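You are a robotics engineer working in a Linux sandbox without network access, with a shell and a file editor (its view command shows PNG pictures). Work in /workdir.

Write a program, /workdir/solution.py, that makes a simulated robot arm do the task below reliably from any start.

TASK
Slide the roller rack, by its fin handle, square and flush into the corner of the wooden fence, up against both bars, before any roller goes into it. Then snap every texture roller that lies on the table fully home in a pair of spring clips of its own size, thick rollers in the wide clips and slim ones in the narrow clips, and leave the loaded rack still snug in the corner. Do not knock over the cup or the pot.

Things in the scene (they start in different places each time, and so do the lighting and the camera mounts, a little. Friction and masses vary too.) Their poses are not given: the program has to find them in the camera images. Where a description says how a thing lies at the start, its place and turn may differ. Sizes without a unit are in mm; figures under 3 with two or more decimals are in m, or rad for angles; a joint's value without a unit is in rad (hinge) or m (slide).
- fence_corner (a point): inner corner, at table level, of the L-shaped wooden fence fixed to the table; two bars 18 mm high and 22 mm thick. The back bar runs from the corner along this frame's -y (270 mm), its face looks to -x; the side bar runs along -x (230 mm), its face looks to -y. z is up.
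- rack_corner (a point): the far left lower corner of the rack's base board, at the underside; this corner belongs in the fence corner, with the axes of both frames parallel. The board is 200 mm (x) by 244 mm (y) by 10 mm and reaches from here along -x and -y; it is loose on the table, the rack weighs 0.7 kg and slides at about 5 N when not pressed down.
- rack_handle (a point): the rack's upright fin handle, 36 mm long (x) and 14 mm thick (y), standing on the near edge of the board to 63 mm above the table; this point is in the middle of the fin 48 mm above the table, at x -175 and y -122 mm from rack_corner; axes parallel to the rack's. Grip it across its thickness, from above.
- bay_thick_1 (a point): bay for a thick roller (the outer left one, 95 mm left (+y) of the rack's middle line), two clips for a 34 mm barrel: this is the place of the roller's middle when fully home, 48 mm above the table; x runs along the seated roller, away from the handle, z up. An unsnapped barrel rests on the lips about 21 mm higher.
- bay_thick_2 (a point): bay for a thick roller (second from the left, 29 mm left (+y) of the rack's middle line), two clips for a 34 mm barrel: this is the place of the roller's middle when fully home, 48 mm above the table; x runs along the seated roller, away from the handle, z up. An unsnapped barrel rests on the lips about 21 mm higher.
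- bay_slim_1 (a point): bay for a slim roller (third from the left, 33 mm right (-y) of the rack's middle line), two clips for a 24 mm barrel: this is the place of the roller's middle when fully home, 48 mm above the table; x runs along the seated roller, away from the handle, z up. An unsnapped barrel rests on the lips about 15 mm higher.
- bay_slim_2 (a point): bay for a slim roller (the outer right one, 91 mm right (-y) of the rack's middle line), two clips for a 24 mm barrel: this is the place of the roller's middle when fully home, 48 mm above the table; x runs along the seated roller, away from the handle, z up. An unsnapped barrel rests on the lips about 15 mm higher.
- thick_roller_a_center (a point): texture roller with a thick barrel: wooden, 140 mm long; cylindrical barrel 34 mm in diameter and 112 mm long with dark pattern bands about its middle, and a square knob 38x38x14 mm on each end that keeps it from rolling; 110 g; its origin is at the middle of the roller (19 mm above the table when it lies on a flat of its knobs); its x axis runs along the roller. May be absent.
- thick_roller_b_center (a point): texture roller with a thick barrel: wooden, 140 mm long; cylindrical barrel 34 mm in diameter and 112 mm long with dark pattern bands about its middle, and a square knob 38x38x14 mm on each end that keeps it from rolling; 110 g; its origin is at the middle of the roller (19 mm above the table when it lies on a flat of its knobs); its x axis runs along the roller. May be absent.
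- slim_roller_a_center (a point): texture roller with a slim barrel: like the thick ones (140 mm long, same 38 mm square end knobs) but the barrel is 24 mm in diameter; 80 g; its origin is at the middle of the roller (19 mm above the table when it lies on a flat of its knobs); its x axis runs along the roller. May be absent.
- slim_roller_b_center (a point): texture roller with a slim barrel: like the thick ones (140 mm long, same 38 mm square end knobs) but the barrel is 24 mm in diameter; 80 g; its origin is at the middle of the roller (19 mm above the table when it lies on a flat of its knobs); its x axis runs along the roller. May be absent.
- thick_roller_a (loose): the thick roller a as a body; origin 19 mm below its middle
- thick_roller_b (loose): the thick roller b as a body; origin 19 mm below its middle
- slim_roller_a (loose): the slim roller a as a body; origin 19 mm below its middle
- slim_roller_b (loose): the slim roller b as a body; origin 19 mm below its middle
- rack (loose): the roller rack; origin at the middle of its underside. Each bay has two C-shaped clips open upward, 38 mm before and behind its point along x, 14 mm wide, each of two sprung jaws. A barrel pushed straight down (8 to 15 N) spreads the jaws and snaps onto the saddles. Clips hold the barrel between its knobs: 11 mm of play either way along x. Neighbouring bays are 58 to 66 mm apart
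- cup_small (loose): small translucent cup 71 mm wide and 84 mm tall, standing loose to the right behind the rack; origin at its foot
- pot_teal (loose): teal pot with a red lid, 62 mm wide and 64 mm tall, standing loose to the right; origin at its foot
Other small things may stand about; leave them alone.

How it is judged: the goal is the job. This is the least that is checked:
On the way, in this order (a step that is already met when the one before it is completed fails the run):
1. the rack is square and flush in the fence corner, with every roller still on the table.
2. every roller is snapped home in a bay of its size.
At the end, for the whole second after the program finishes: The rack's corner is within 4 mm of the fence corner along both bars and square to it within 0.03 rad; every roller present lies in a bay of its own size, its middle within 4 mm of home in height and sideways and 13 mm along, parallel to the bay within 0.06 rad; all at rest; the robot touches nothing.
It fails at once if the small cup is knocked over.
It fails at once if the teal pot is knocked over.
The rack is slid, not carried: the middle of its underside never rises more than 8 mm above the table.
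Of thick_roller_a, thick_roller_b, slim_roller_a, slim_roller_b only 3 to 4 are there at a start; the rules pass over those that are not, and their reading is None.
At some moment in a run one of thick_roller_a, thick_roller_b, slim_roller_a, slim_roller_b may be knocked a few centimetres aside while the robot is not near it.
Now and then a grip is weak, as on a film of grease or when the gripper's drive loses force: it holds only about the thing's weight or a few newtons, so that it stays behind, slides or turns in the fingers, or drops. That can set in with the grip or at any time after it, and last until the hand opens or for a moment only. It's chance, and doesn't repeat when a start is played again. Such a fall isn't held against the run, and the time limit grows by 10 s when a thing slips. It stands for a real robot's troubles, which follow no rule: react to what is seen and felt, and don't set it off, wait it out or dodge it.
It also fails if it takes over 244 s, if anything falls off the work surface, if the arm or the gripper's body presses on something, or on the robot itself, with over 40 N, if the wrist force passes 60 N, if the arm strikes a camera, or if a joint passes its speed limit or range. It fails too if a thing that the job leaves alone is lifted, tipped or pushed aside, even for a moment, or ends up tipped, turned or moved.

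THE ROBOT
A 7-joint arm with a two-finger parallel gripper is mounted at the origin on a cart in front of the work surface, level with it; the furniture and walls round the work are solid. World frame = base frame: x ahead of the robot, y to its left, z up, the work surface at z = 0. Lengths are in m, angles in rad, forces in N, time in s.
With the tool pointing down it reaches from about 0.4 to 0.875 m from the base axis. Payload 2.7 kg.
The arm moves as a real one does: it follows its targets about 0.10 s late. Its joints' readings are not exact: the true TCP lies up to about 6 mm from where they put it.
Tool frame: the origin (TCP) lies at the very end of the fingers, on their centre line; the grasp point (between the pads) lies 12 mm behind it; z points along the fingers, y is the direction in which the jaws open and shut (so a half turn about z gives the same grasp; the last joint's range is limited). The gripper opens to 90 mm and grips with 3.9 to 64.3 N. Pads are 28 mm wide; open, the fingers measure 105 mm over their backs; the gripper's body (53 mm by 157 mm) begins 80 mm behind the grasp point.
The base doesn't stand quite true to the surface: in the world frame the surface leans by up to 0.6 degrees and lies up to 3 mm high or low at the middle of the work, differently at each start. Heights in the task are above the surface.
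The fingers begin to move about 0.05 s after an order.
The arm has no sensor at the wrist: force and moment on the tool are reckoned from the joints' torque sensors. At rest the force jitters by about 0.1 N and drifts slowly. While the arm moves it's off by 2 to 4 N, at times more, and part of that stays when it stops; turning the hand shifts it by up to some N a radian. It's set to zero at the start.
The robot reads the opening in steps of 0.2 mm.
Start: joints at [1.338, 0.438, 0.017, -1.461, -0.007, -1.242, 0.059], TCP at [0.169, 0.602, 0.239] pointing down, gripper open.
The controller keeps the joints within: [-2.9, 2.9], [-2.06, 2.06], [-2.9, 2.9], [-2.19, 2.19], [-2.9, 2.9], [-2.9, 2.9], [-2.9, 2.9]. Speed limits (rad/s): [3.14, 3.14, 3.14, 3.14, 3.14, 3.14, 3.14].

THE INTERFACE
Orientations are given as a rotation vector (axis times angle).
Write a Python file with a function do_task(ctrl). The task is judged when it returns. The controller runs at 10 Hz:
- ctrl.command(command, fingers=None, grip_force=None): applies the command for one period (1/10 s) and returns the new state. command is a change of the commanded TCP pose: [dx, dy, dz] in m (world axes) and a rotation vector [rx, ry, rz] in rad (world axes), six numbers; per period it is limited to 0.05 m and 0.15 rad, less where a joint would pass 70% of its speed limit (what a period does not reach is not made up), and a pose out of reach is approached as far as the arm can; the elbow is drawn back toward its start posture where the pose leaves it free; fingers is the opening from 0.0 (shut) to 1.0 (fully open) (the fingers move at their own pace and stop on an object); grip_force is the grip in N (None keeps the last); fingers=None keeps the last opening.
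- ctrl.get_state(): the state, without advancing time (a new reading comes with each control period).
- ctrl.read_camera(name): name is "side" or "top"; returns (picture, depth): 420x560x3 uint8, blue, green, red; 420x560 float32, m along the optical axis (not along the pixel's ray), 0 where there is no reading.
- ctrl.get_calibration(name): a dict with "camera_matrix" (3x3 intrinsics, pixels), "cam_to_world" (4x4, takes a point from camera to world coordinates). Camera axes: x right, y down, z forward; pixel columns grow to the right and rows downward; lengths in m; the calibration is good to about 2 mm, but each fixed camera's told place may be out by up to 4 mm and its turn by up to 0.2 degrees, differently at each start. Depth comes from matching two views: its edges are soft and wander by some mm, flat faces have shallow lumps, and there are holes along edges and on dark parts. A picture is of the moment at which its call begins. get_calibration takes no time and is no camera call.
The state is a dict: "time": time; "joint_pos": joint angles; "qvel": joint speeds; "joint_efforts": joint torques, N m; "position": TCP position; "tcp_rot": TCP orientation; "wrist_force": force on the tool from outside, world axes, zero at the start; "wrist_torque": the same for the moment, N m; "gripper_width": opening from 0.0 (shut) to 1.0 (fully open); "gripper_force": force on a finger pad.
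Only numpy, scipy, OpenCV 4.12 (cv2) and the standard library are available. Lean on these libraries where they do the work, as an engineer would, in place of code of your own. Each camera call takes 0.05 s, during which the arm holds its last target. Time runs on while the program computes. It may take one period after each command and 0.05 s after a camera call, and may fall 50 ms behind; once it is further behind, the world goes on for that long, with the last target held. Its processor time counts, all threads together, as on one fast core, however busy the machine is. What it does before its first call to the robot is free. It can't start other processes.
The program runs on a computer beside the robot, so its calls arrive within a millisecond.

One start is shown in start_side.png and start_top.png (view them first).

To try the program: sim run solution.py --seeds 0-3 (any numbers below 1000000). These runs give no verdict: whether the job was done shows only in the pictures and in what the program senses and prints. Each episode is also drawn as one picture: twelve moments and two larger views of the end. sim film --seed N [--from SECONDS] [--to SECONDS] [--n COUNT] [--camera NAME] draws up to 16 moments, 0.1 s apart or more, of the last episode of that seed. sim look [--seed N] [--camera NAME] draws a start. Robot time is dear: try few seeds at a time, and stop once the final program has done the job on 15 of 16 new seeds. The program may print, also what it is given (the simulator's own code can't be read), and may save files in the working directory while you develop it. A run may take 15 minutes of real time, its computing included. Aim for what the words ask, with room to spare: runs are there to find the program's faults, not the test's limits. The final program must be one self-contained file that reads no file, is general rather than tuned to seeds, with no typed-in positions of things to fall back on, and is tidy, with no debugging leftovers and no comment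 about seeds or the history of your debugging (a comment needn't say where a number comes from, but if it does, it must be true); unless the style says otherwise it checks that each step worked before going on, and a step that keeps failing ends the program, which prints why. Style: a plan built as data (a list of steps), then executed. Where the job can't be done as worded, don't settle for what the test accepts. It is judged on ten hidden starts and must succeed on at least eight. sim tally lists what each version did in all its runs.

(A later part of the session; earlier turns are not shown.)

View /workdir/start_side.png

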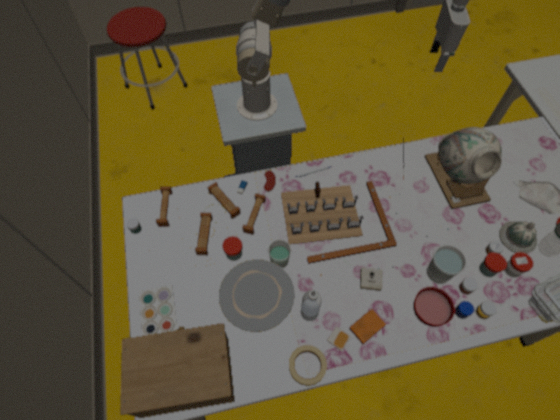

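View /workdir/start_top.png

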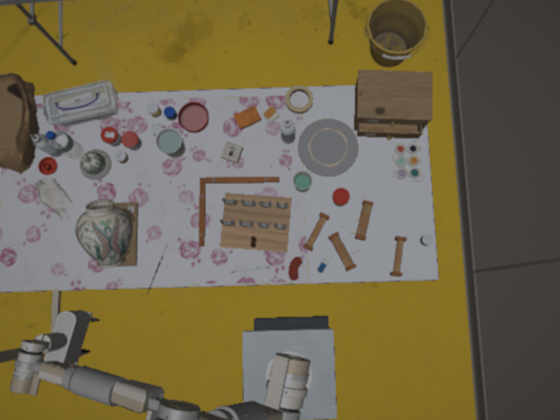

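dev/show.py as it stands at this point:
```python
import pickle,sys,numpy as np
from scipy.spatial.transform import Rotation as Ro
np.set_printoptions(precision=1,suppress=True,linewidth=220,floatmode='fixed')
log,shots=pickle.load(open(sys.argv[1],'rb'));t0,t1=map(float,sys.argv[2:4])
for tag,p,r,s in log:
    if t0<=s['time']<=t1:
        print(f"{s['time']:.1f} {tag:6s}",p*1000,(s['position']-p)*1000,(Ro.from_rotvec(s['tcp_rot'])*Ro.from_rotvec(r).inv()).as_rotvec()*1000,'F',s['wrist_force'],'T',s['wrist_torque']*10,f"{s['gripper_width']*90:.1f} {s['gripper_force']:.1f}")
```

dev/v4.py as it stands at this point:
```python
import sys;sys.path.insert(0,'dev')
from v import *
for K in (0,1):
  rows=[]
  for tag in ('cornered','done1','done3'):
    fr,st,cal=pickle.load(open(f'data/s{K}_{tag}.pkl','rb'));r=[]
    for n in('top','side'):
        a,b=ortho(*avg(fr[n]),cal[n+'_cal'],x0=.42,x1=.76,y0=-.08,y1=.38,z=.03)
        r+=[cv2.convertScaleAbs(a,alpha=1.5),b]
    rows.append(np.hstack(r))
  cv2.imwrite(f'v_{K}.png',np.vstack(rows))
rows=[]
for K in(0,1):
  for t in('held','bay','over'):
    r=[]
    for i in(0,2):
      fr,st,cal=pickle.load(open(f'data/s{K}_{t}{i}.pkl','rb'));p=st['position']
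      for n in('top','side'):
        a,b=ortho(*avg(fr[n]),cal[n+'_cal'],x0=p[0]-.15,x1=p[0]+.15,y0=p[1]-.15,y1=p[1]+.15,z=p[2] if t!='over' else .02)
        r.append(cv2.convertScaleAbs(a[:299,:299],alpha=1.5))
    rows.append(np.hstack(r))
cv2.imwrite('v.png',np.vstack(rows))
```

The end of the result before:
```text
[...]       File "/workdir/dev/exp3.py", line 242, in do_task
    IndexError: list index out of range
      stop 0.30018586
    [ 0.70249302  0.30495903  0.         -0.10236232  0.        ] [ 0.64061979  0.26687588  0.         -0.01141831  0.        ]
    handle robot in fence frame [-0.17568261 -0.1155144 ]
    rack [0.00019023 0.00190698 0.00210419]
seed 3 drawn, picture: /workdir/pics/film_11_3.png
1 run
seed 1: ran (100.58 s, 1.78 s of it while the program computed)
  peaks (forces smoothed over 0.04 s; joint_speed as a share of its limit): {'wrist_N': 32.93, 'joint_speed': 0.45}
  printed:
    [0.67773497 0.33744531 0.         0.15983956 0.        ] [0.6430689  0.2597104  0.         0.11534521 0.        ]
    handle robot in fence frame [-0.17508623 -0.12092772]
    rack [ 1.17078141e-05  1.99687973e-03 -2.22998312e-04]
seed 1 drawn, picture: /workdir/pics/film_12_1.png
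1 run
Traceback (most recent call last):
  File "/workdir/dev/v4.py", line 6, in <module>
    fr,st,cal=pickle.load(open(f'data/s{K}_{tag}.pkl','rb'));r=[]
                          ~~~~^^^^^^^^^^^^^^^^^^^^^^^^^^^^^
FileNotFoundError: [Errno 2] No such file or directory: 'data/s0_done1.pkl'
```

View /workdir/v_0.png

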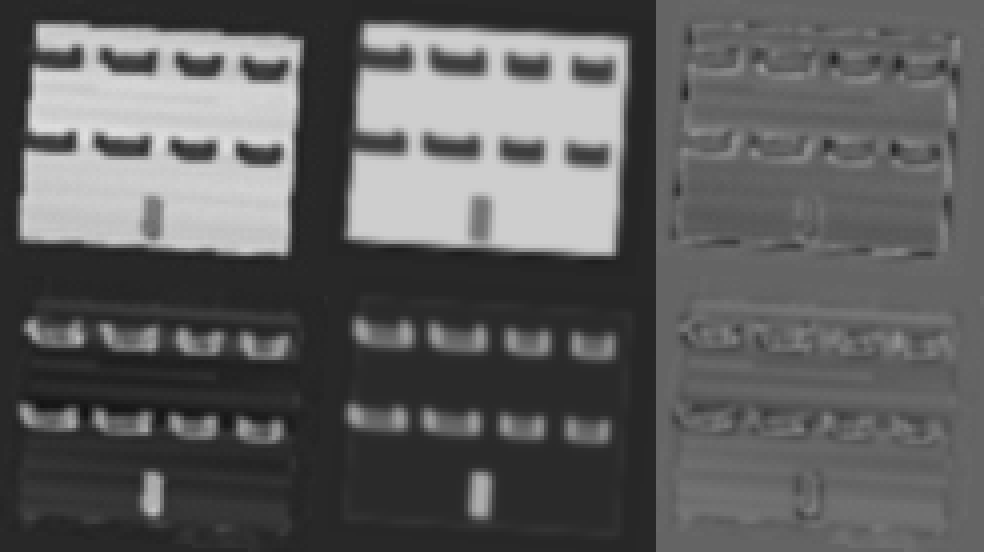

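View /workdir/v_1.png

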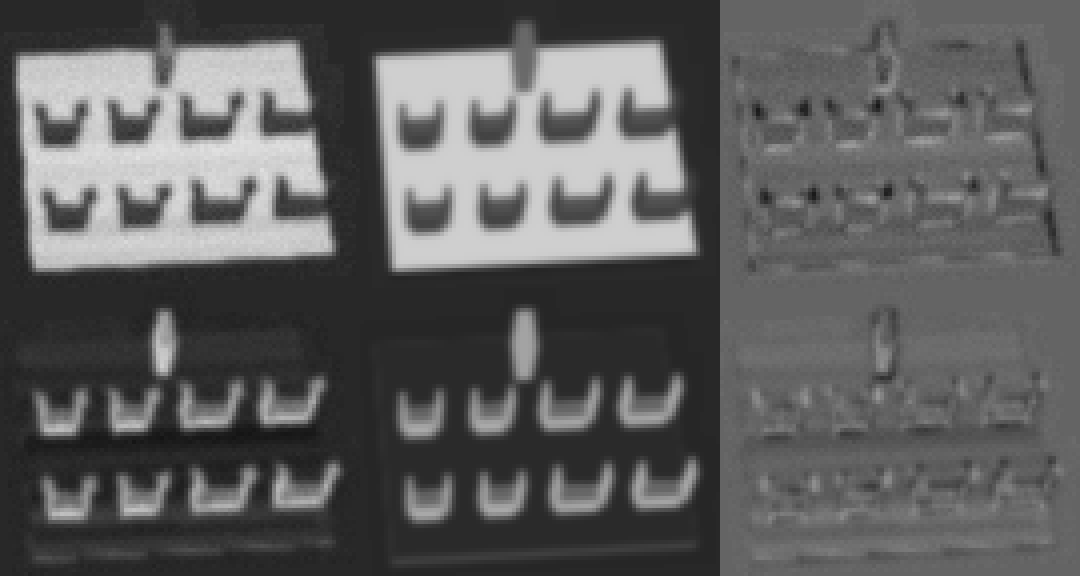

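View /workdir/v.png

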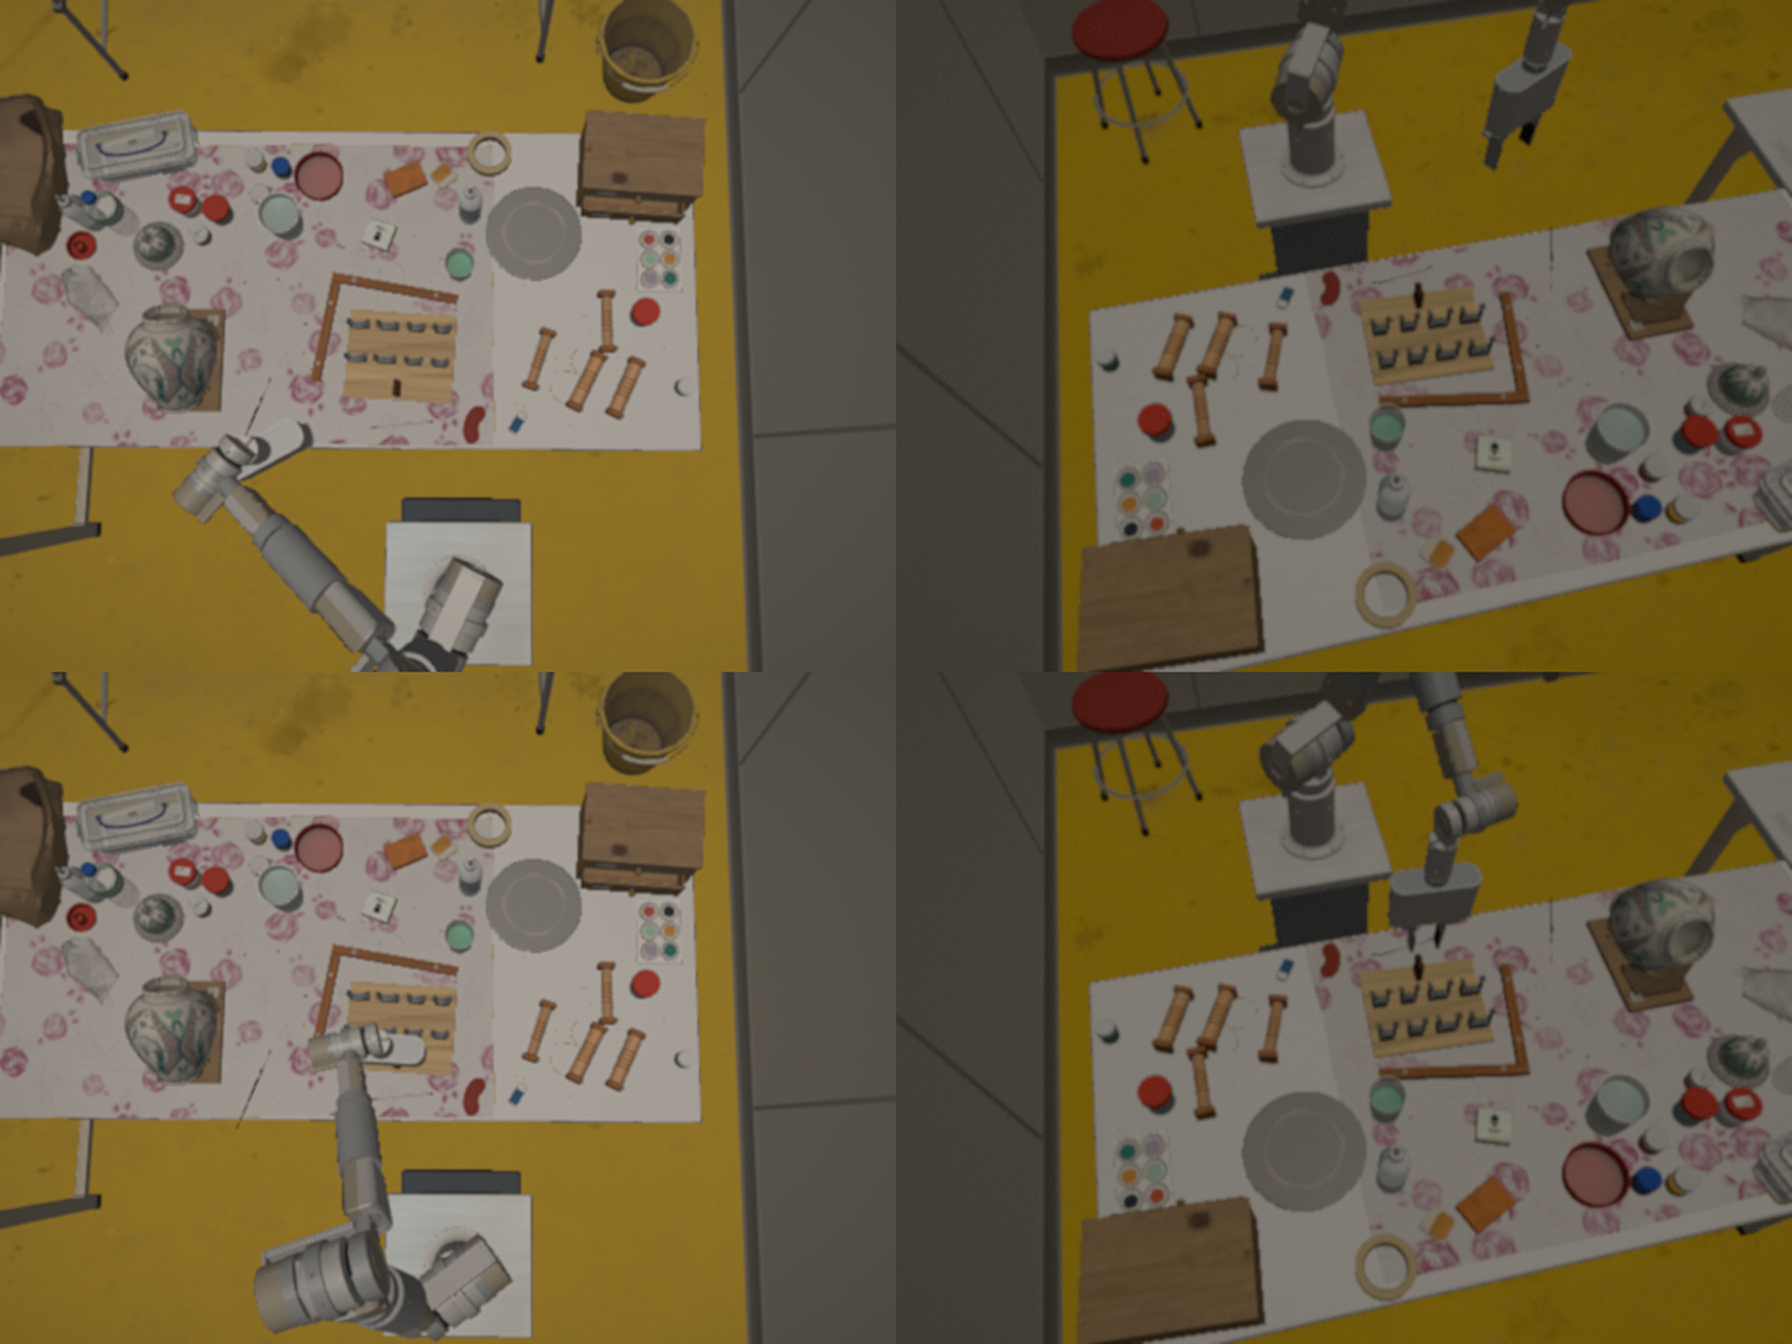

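```bash
cd /workdir; sim run dev/exp3.py --seeds 2-2 | grep -v '^       '; sed -i 's/for K in (0,1)/for K in (1,2)/; s/for K in(0,1)/for K in(1,2)/' dev/v4.py; python3 dev/v4.py;  python3 dev/show.py data/s0_log.pkl 7 22 | grep -v -e ' go ' -e down| cut -c1-150
```

View /workdir/v_1.png

View /workdir/v_2.png

View /workdir/v.png

```text
seed 2: stopped at 88.13 s: the force at the wrist passed 60 N (88.13 s, 1.74 s of it while the program computed)
  peaks (forces smoothed over 0.04 s; joint_speed as a share of its limit): {'wrist_N': 60.56, 'joint_speed': 0.52}
  printed:
    [ 0.69622341  0.302364    0.         -0.14469247  0.        ] [ 0.66477271  0.22830945  0.         -0.36715975  0.        ]
    handle robot in fence frame [-0.17541429 -0.12220385]
    rack [ 0.00047496  0.00064217 -0.00151323]
seed 2 drawn, picture: /workdir/pics/film_13_2.png
1 run
8.4 grip   [464.2 146.9  33.5] [-0.3  0.7  0.5] [ 0.6 -0.3 -1.3] F [ 0.4 -2.6 -1.8] T [-1.7  0.3 -1.0] 42.3 0.0
8.5 grip   [464.2 146.9  33.2] [-0.2  0.5  0.5] [ 0.2 -0.5 -0.8] F [ 0.2 -2.7 -1.7] T [-1.6  0.5 -1.1] 32.0 0.0
8.6 grip   [464.2 146.9  33.0] [-0.1  0.7  0.6] [ 0.2 -0.7 -0.6] F [ 0.3 -0.1 -0.8] T [ 3.5  0.8 -1.1] 20.1 1.0
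8.7 grip   [464.2 146.9  32.8] [0.0 1.3 0.7] [ 0.5 -1.1  1.8] F [-1.6 -0.5  6.2] T [5.6 4.2 2.2] 13.9 40.0
8.8 grip   [464.2 146.9  32.9] [0.0 1.3 0.6] [ 0.4 -0.8  1.9] F [-4.6 -0.2 13.6] T [ 5.9 10.3  2.1] 13.9 40.0
8.9 grip   [464.2 146.9  33.4] [0.0 1.3 0.0] [ 0.2 -0.6  1.9] F [-7.3 -0.6 19.8] T [ 5.9 15.8  2.1] 13.9 40.0
9.0 grip   [464.2 146.9  34.3] [ 0.0  1.3 -0.8] [ 0.0 -0.6  1.9] F [-6.4 -0.7 13.7] T [ 5.5 13.7  2.2] 13.9 40.0
9.1 grip   [464.2 146.9  34.8] [ 0.0  1.3 -1.3] [-0.1 -0.7  1.9] F [-3.8 -0.4  7.1] T [6.0 8.7 2.1] 13.9 40.0
9.2 slide  [464.5 147.2  35.0] [-0.2  1.0 -1.4] [-0.3 -0.7  2.4] F [-4.1 -0.7  5.9] T [5.4 8.9 2.3] 13.9 40.0
9.3 slide  [465.3 148.1  35.1] [-1.0  0.1 -1.6] [-0.7 -0.4  3.5] F [-4.3 -1.4  7.1] T [4.6 8.9 2.7] 13.9 40.0
9.4 slide  [466.6 149.5  35.3] [-2.3 -1.3 -1.8] [-1.6 -0.2  5.1] F [-2.7 -2.1  6.3] T [3.1 5.6 3.8] 13.9 40.1
9.5 slide  [468.3 151.5  35.5] [-3.9 -2.9 -1.9] [-1.7 -0.2  4.6] F [-0.9 -1.9 -1.0] T [4.7 1.2 2.5] 13.9 40.1
9.6 slide  [470.5 154.0  35.2] [-5.7 -4.0 -0.9] [-1.1  1.9  2.5] F [-1.9 -2.7 -5.8] T [2.5 4.7 0.3] 13.9 40.0
9.7 slide  [473.0 156.8  34.8] [-4.6 -4.5  0.6] [0.2 0.2 0.8] F [-0.3 -2.3 -9.3] T [-1.0  7.0 -0.7] 13.9 39.9
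9.8 slide  [475.8 160.0  34.4] [-3.4 -5.3  0.9] [-0.2 -0.8  0.8] F [-0.4 -2.7 -8.7] T [-1.6  6.6 -0.9] 13.9 39.9
9.9 slide  [478.8 163.4  34.0] [-2.8 -5.3  1.1] [-0.2 -1.3  1.6] F [-0.8 -2.8 -8.2] T [-0.9  6.2 -1.1] 13.9 39.9
10.0 slide  [481.9 167.0  33.6] [-2.6 -4.6  1.2] [-0.0 -1.8  3.4] F [-1.3 -2.8 -6.8] T [-0.6  5.4 -1.2] 13.9 40.0
10.1 slide  [485.1 170.6  33.2] [-2.5 -3.9  1.3] [ 0.1 -2.2  5.0] F [-1.1 -1.9 -6.7] T [ 0.5  4.9 -1.0] 13.9 40.0
10.2 slide  [488.2 174.2  32.8] [-2.4 -3.3  1.5] [ 0.1 -2.5  5.9] F [-1.2 -3.2 -5.0] T [ 0.4  3.6 -1.2] 13.9 40.0
10.3 slide  [491.2 177.6  32.4] [-2.3 -3.0  1.7] [-0.0 -2.5  6.2] F [-2.2 -5.3 -1.8] T [-0.6  5.5 -1.8] 13.9 40.0
10.4 slide  [494.0 180.8  32.2] [-2.1 -3.2  2.0] [-0.5 -2.3  5.3] F [-4.5 -5.8  2.0] T [-1.7  8.7 -2.5] 13.9 40.1
10.5 slide  [496.6 183.7  32.1] [-1.8 -3.1  2.1] [-0.7 -2.4  4.4] F [-6.3 -6.3  4.7] T [-2.7 10.6 -2.9] 13.9 40.1
10.6 slide  [498.7 186.1  32.2] [-1.3 -2.8  2.1] [-0.6 -2.8  3.5] F [-5.7 -5.2  4.7] T [-2.1 10.1 -2.6] 13.9 40.1
10.7 slide  [500.5 188.1  32.3] [-0.8 -2.2  2.1] [-0.5 -3.1  2.7] F [-4.8 -5.8  3.4] T [-2.3  9.5 -2.7] 13.9 40.1
10.8 slide  [501.7 189.6  32.3] [-0.3 -1.4  2.1] [-0.5 -3.4  2.3] F [-3.8 -6.1  3.1] T [-2.6  8.2 -2.9] 13.9 40.1
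10.9 slide  [502.5 190.5  32.2] [ 0.2 -0.4  2.1] [-0.5 -3.9  2.1] F [-3.1 -6.3  3.4] T [-3.0  7.1 -3.2] 13.9 40.1
11.0 slide  [502.8 190.8  32.3] [0.7 1.0 2.2] [-0.4 -4.6  2.4] F [-2.0 -5.8  2.2] T [-2.6  5.7 -3.1] 13.9 40.1
11.1 slide  [502.8 190.8  32.2] [0.9 2.2 2.2] [-0.5 -5.0  3.7] F [-1.1 -6.6  5.4] T [-4.2  4.4 -3.7] 13.9 40.1
11.2 slide  [502.8 190.8  32.3] [0.9 2.2 2.1] [-1.2 -4.3  3.8] F [-3.3 -6.8 14.2] T [-4.0  8.2 -3.7] 13.9 40.1
11.3 slide  [502.8 190.8  32.8] [0.9 2.2 1.5] [-1.8 -3.4  3.9] F [-4.9 -7.0 18.1] T [-4.2 10.6 -3.8] 13.9 40.2
11.4 slide  [502.8 190.8  33.6] [0.9 2.2 0.8] [-2.4 -2.4  3.9] F [-5.6 -6.7 21.8] T [-3.7 11.3 -3.9] 13.9 40.2
11.5 pushy  [503.1 192.7  34.5] [ 0.6  0.3 -0.1] [-3.5 -1.5  3.8] F [-5.1 -8.2 18.7] T [-6.4  9.5 -3.7] 13.9 40.2
11.6 pushy  [503.4 194.7  35.3] [ 0.2 -1.6 -0.9] [-5.4 -1.0  3.3] F [ -2.9 -10.0   9.2] T [-8.9  3.9 -3.3] 13.9 40.3
11.7 pushy  [503.8 196.7  35.6] [ 0.2 -1.2 -1.1] [-3.5 -1.4  1.6] F [-1.1 -6.7  0.5] T [-2.1  0.7 -4.1] 13.9 40.3
11.8 pushy  [504.1 198.7  35.4] [-0.3 -0.2 -1.0] [-1.6 -0.8  2.1] F [-0.9 -5.2 -3.0] T [ 0.1 -0.1 -3.7] 13.9 40.2
11.9 pushy  [504.2 200.7  35.1] [-0.6 -0.3 -0.6] [-1.1 -0.1  2.1] F [-0.9 -4.8 -4.2] T [ 0.5  0.2 -3.3] 13.9 40.1
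12.0 pushy  [504.3 202.7  34.8] [-0.6 -0.8 -0.1] [-0.9  0.1  1.3] F [-0.8 -4.3 -5.0] T [ 0.5  0.6 -2.9] 13.9 40.1
12.1 pushy  [504.3 204.7  34.4] [-0.5 -1.4  0.5] [-0.6 -0.2  0.2] F [-1.2 -4.4 -5.9] T [ 0.2  1.8 -2.8] 13.9 40.0
12.2 pushy  [504.4 206.7  34.0] [-0.2 -2.0  1.1] [-0.2 -0.8 -0.9] F [-0.6 -3.5 -6.6] T [ 0.2  2.6 -2.3] 13.9 40.0
12.3 pushy  [504.6 208.6  33.6] [ 0.1 -2.5  1.7] [ 0.4 -1.6 -2.0] F [-0.6 -3.3 -7.9] T [-0.3  4.3 -2.0] 13.9 40.0
12.4 pushy  [504.9 210.6  33.2] [ 0.2 -2.6  2.5] [ 0.9 -2.6 -2.3] F [-0.8 -3.4 -8.8] T [-1.2  6.1 -1.7] 13.9 39.9
12.5 pushy  [505.3 212.6  32.8] [-0.6 -3.5  2.3] [-0.9 -0.7 -4.2] F [-4.0 -7.9 -5.0] T [-8.0  8.1 -6.3] 13.9 40.1
12.6 pushy  [505.4 214.6  32.4] [-0.7 -5.3  2.3] [-3.4  0.6 -5.1] F [ -5.6 -10.8  -0.7] T [-12.0   9.9  -6.0] 13.9 40.3
12.7 pushy  [505.5 216.6  32.2] [-0.8 -7.3  2.4] [-5.9  1.6 -5.8] F [ -7.0 -14.4   2.4] T [-18.1  12.2  -5.2] 13.9 40.4
12.8 pushy  [505.5 217.2  32.1] [-0.8 -8.0  2.4] [-7.9  2.2 -6.5] F [ -7.9 -16.6   4.3] T [-22.1  13.5  -4.5] 13.9 40.5
12.9 pushxy [507.3 216.3  32.2] [-2.6 -7.0  2.4] [-9.3  2.7 -5.9] F [ -8.4 -18.5   4.5] T [-26.0  13.7  -4.9] 13.9 40.6
13.0 pushxy [509.0 215.4  32.2] [-4.4 -6.1  2.3] [-11.2   4.7  -3.7] F [-10.1 -19.5   6.7] T [-28.7  18.6  -4.7] 14.1 40.6
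13.1 pushxy [510.8 214.4  32.4] [-6.2 -5.2  2.1] [-11.3   7.8  -4.1] F [-14.5 -18.4   9.7] T [-26.5  25.5  -5.1] 14.1 40.6
13.2 pushxy [512.6 213.5  32.7] [-7.0 -4.3  1.8] [-10.8   8.7  -3.8] F [-13.8 -17.3   7.4] T [-25.0  23.7  -5.3] 14.1 40.5
13.3 pushxy [514.4 212.7  32.9] [-6.7 -3.8  1.6] [-9.9  7.6 -3.4] F [-13.1 -16.7   4.4] T [-23.0  21.4  -5.6] 14.1 40.5
13.4 pushxy [516.4 212.3  33.0] [-6.7 -3.6  1.6] [-9.3  7.1 -3.2] F [-11.7 -15.1   2.8] T [-21.2  20.3  -5.4] 13.9 40.5
13.5 pushxy [518.3 211.9  32.9] [-6.6 -3.5  1.7] [-9.0  6.9 -3.0] F [-12.2 -15.0   3.2] T [-20.8  20.0  -5.6] 13.9 40.5
13.6 pushxy [520.3 211.7  32.9] [-6.5 -3.4  1.7] [-8.9  6.7 -3.0] F [-11.7 -14.1   2.9] T [-20.1  19.9  -5.4] 13.9 40.5
13.7 pushxy [522.3 211.4  32.9] [-6.5 -3.4  1.8] [-8.8  6.6 -2.9] F [-11.3 -14.0   3.5] T [-20.1  19.7  -5.3] 13.9 40.5
13.8 pushxy [524.3 211.2  32.9] [-8.4 -3.2  1.7] [-9.2 11.0 -3.1] F [-18.8 -12.9  10.9] T [-18.4  32.9  -4.7] 14.1 40.3
13.9 pushxy [526.2 211.0  33.3] [-10.4  -3.0   1.3] [-9.5 15.2 -2.9] F [-22.3 -13.0  14.1] T [-19.4  39.8  -4.4] 14.1 40.3
14.0 pushxy [526.2 211.0  33.8] [-10.3  -3.0   0.8] [-10.3  18.1  -1.3] F [-23.7 -12.7  11.8] T [-20.1  43.5  -3.8] 14.1 40.1
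14.1 pushxy [526.2 210.9  34.3] [-10.4  -3.0   0.4] [-10.6  18.8  -0.3] F [-23.4 -12.4  12.3] T [-19.9  42.5  -4.5] 14.1 40.1
14.2 pushxy [526.2 210.9  34.7] [-10.4  -3.0  -0.1] [-10.8  19.2   0.5] F [-23.0 -12.4  12.4] T [-19.6  41.9  -5.1] 14.1 40.1
14.3 pushyx [524.5 212.0  35.2] [-8.7 -4.0 -0.6] [-11.4  19.4   0.7] F [-22.9 -12.8  12.6] T [-20.7  41.5  -5.3] 14.1 40.1
14.4 pushyx [522.8 213.1  35.6] [-7.0 -5.1 -1.0] [-12.0  19.3  -0.7] F [-23.2 -13.6  13.1] T [-21.9  42.4  -4.4] 14.1 40.2
14.5 pushyx [522.4 213.3  36.1] [-6.6 -5.4 -1.5] [-12.6  19.3  -2.0] F [-23.2 -14.7  13.2] T [-22.9  42.9  -3.6] 14.1 40.2
14.6 pushyx [522.4 213.3  36.3] [-6.6 -5.4 -1.7] [-13.3  19.3  -2.2] F [-23.0 -15.1  12.9] T [-24.2  42.2  -3.5] 14.1 40.2
14.7 pushyx [522.4 213.3  36.3] [-6.6 -5.4 -1.7] [-14.0  19.2  -1.9] F [-22.9 -16.0  12.6] T [-25.5  41.6  -3.7] 14.1 40.3
14.8 pushyx [522.4 213.3  36.3] [-6.6 -5.4 -1.7] [-14.6  19.2  -1.4] F [-22.7 -16.8  12.6] T [-27.2  41.5  -4.0] 14.1 40.3
14.9 pushyx [522.4 213.3  36.3] [-6.6 -5.4 -1.7] [-15.2  19.2  -1.0] F [-22.7 -17.7  12.7] T [-28.8  41.4  -4.1] 14.1 40.3
15.0 pushyx [522.4 213.3  36.3] [-6.6 -5.4 -1.7] [-15.7  19.1  -0.6] F [-22.7 -18.5  12.8] T [-30.4  41.4  -4.5] 14.1 40.4
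15.1 pushyx [522.4 213.3  36.3] [-6.6 -5.4 -1.7] [-16.0  19.3  -0.6] F [-23.1 -18.7  14.0] T [-30.1  42.3  -4.6] 14.1 40.4
15.2 pushyx [522.4 213.3  36.3] [-6.6 -5.4 -1.7] [-16.0  19.5  -0.7] F [-23.5 -18.5  15.4] T [-30.7  42.9  -4.7] 14.1 40.3
15.3 pushyx [522.4 213.3  36.3] [-6.6 -5.4 -1.7] [-16.0  19.6  -0.8] F [-24.2 -18.9  12.8] T [-31.8  44.2  -4.7] 14.1 40.3
15.4 pushyx [522.4 213.3  36.3] [-6.6 -5.4 -1.7] [-16.0  19.5  -0.7] F [-22.6 -18.4  12.0] T [-30.7  41.1  -4.7] 14.1 40.3
15.5 pushyx [522.4 213.3  36.3] [-6.6 -5.4 -1.7] [-16.0  19.5  -0.7] F [-22.9 -18.5  12.4] T [-30.8  41.4  -4.7] 14.1 40.3
15.6 pushyx [522.4 213.3  36.3] [-6.6 -5.4 -1.7] [-16.0  19.6  -0.7] F [-22.7 -18.6  12.2] T [-30.7  41.2  -4.7] 14.1 40.3
15.7 relax  [520.9 212.1  36.3] [-5.0 -4.1 -1.7] [-15.8  19.2  -0.5] F [-16.9 -16.4   6.1] T [-26.1  29.3  -4.6] 14.1 40.3
15.8 relax  [519.3 210.8  36.3] [-3.5 -2.8 -1.7] [-14.7  17.4  -0.3] F [-11.8 -14.2   1.7] T [-21.7  20.2  -4.1] 14.1 40.2
15.9 relax  [517.8 209.5  36.2] [-1.9 -1.6 -1.6] [-12.6  13.7  -0.4] F [ -8.2 -12.6  -1.4] T [-18.2  14.0  -3.5] 14.1 40.1
16.0 relax  [517.0 208.9  36.0] [-1.1 -0.9 -1.3] [-10.7  10.3  -0.4] F [ -5.1 -11.3  -2.6] T [-16.1   9.0  -3.0] 14.1 40.0
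16.1 relax  [517.0 208.9  35.7] [-1.1 -0.9 -1.0] [-9.6  8.6 -0.1] F [ -4.3 -10.9  -2.7] T [-15.7   7.9  -3.0] 14.1 39.9
16.2 relax  [517.0 208.9  35.4] [-1.1 -0.9 -0.7] [-9.4  8.4  0.1] F [ -4.9 -10.7  -1.5] T [-14.7   9.5  -3.2] 14.1 40.0
16.3 relax  [517.0 208.9  35.2] [-1.1 -0.9 -0.5] [-9.7  8.5  0.8] F [ -5.9 -11.0   1.5] T [-15.7  11.0  -3.7] 14.1 40.0
16.4 relax  [517.0 208.9  35.1] [-1.1 -0.9 -0.4] [-9.7  8.5  1.0] F [ -6.6 -11.2   4.0] T [-16.0  12.7  -3.8] 14.1 40.0
16.5 open   [517.0 208.9  35.1] [-0.5  0.2 -0.6] [-8.1  6.6  2.4] F [-3.5 -3.9 -2.1] T [-5.3  6.7 -1.4] 16.6 1.3
16.6 open   [517.0 208.9  34.9] [ 0.9  3.4 -0.5] [-3.4  1.1  5.7] F [-0.9 -1.8 -3.3] T [-0.8  1.7 -0.9] 27.1 0.0
16.7 open   [517.0 208.9  34.5] [1.6 4.0 0.6] [-1.5 -1.7  6.1] F [-1.6 -1.8 -3.2] T [-0.7  2.1 -1.0] 38.9 0.0
16.8 open   [517.0 208.9  34.2] [1.1 2.7 1.1] [-1.2 -2.1  4.2] F [-1.7 -2.0 -3.2] T [-1.0  2.4 -1.0] 44.3 0.0
16.9 open   [517.0 208.9  33.9] [0.7 1.5 1.3] [-1.1 -2.0  2.8] F [-1.8 -1.5 -3.5] T [-0.7  2.4 -0.8] 44.8 0.0
17.0 open   [517.0 208.9  33.5] [0.6 0.8 1.4] [-0.9 -2.1  1.7] F [-1.7 -1.0 -2.9] T [-0.4  2.2 -0.6] 45.0 0.0
17.1 open   [517.0 208.9  33.2] [0.5 0.5 1.4] [-0.6 -2.1  1.2] F [-1.5 -0.9 -2.7] T [-0.4  2.0 -0.5] 45.0 0.0
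17.2 open   [517.0 208.9  32.9] [0.4 0.4 1.5] [-0.4 -2.3  1.0] F [-1.3 -0.6 -2.7] T [-0.3  1.7 -0.5] 45.0 0.0
Traceback (most recent call last):
  File "/workdir/dev/v4.py", line 6, in <module>
    fr,st,cal=pickle.load(open(f'data/s{K}_{tag}.pkl','rb'));r=[]
                          ~~~~^^^^^^^^^^^^^^^^^^^^^^^^^^^^^
FileNotFoundError: [Errno 2] No such file or directory: 'data/s2_done3.pkl'
```

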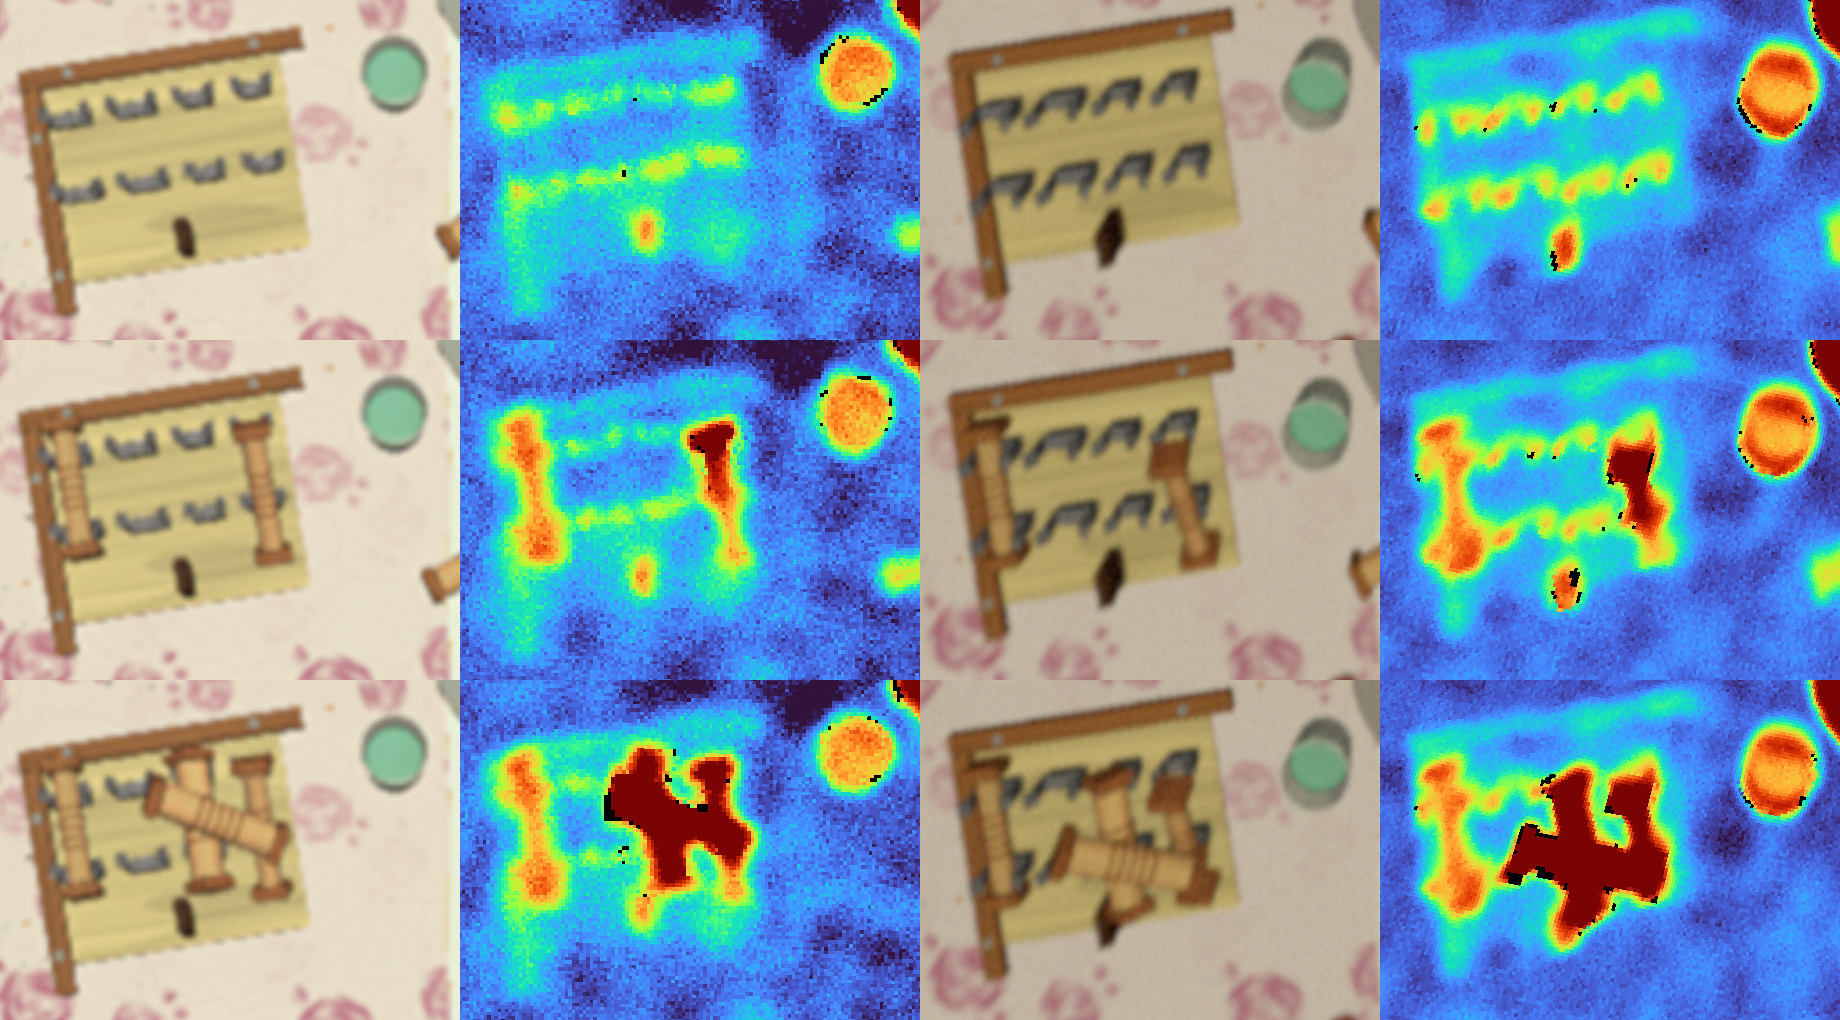

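```text
The path /workdir/v_2.png does not exist. Please provide a valid path.
```

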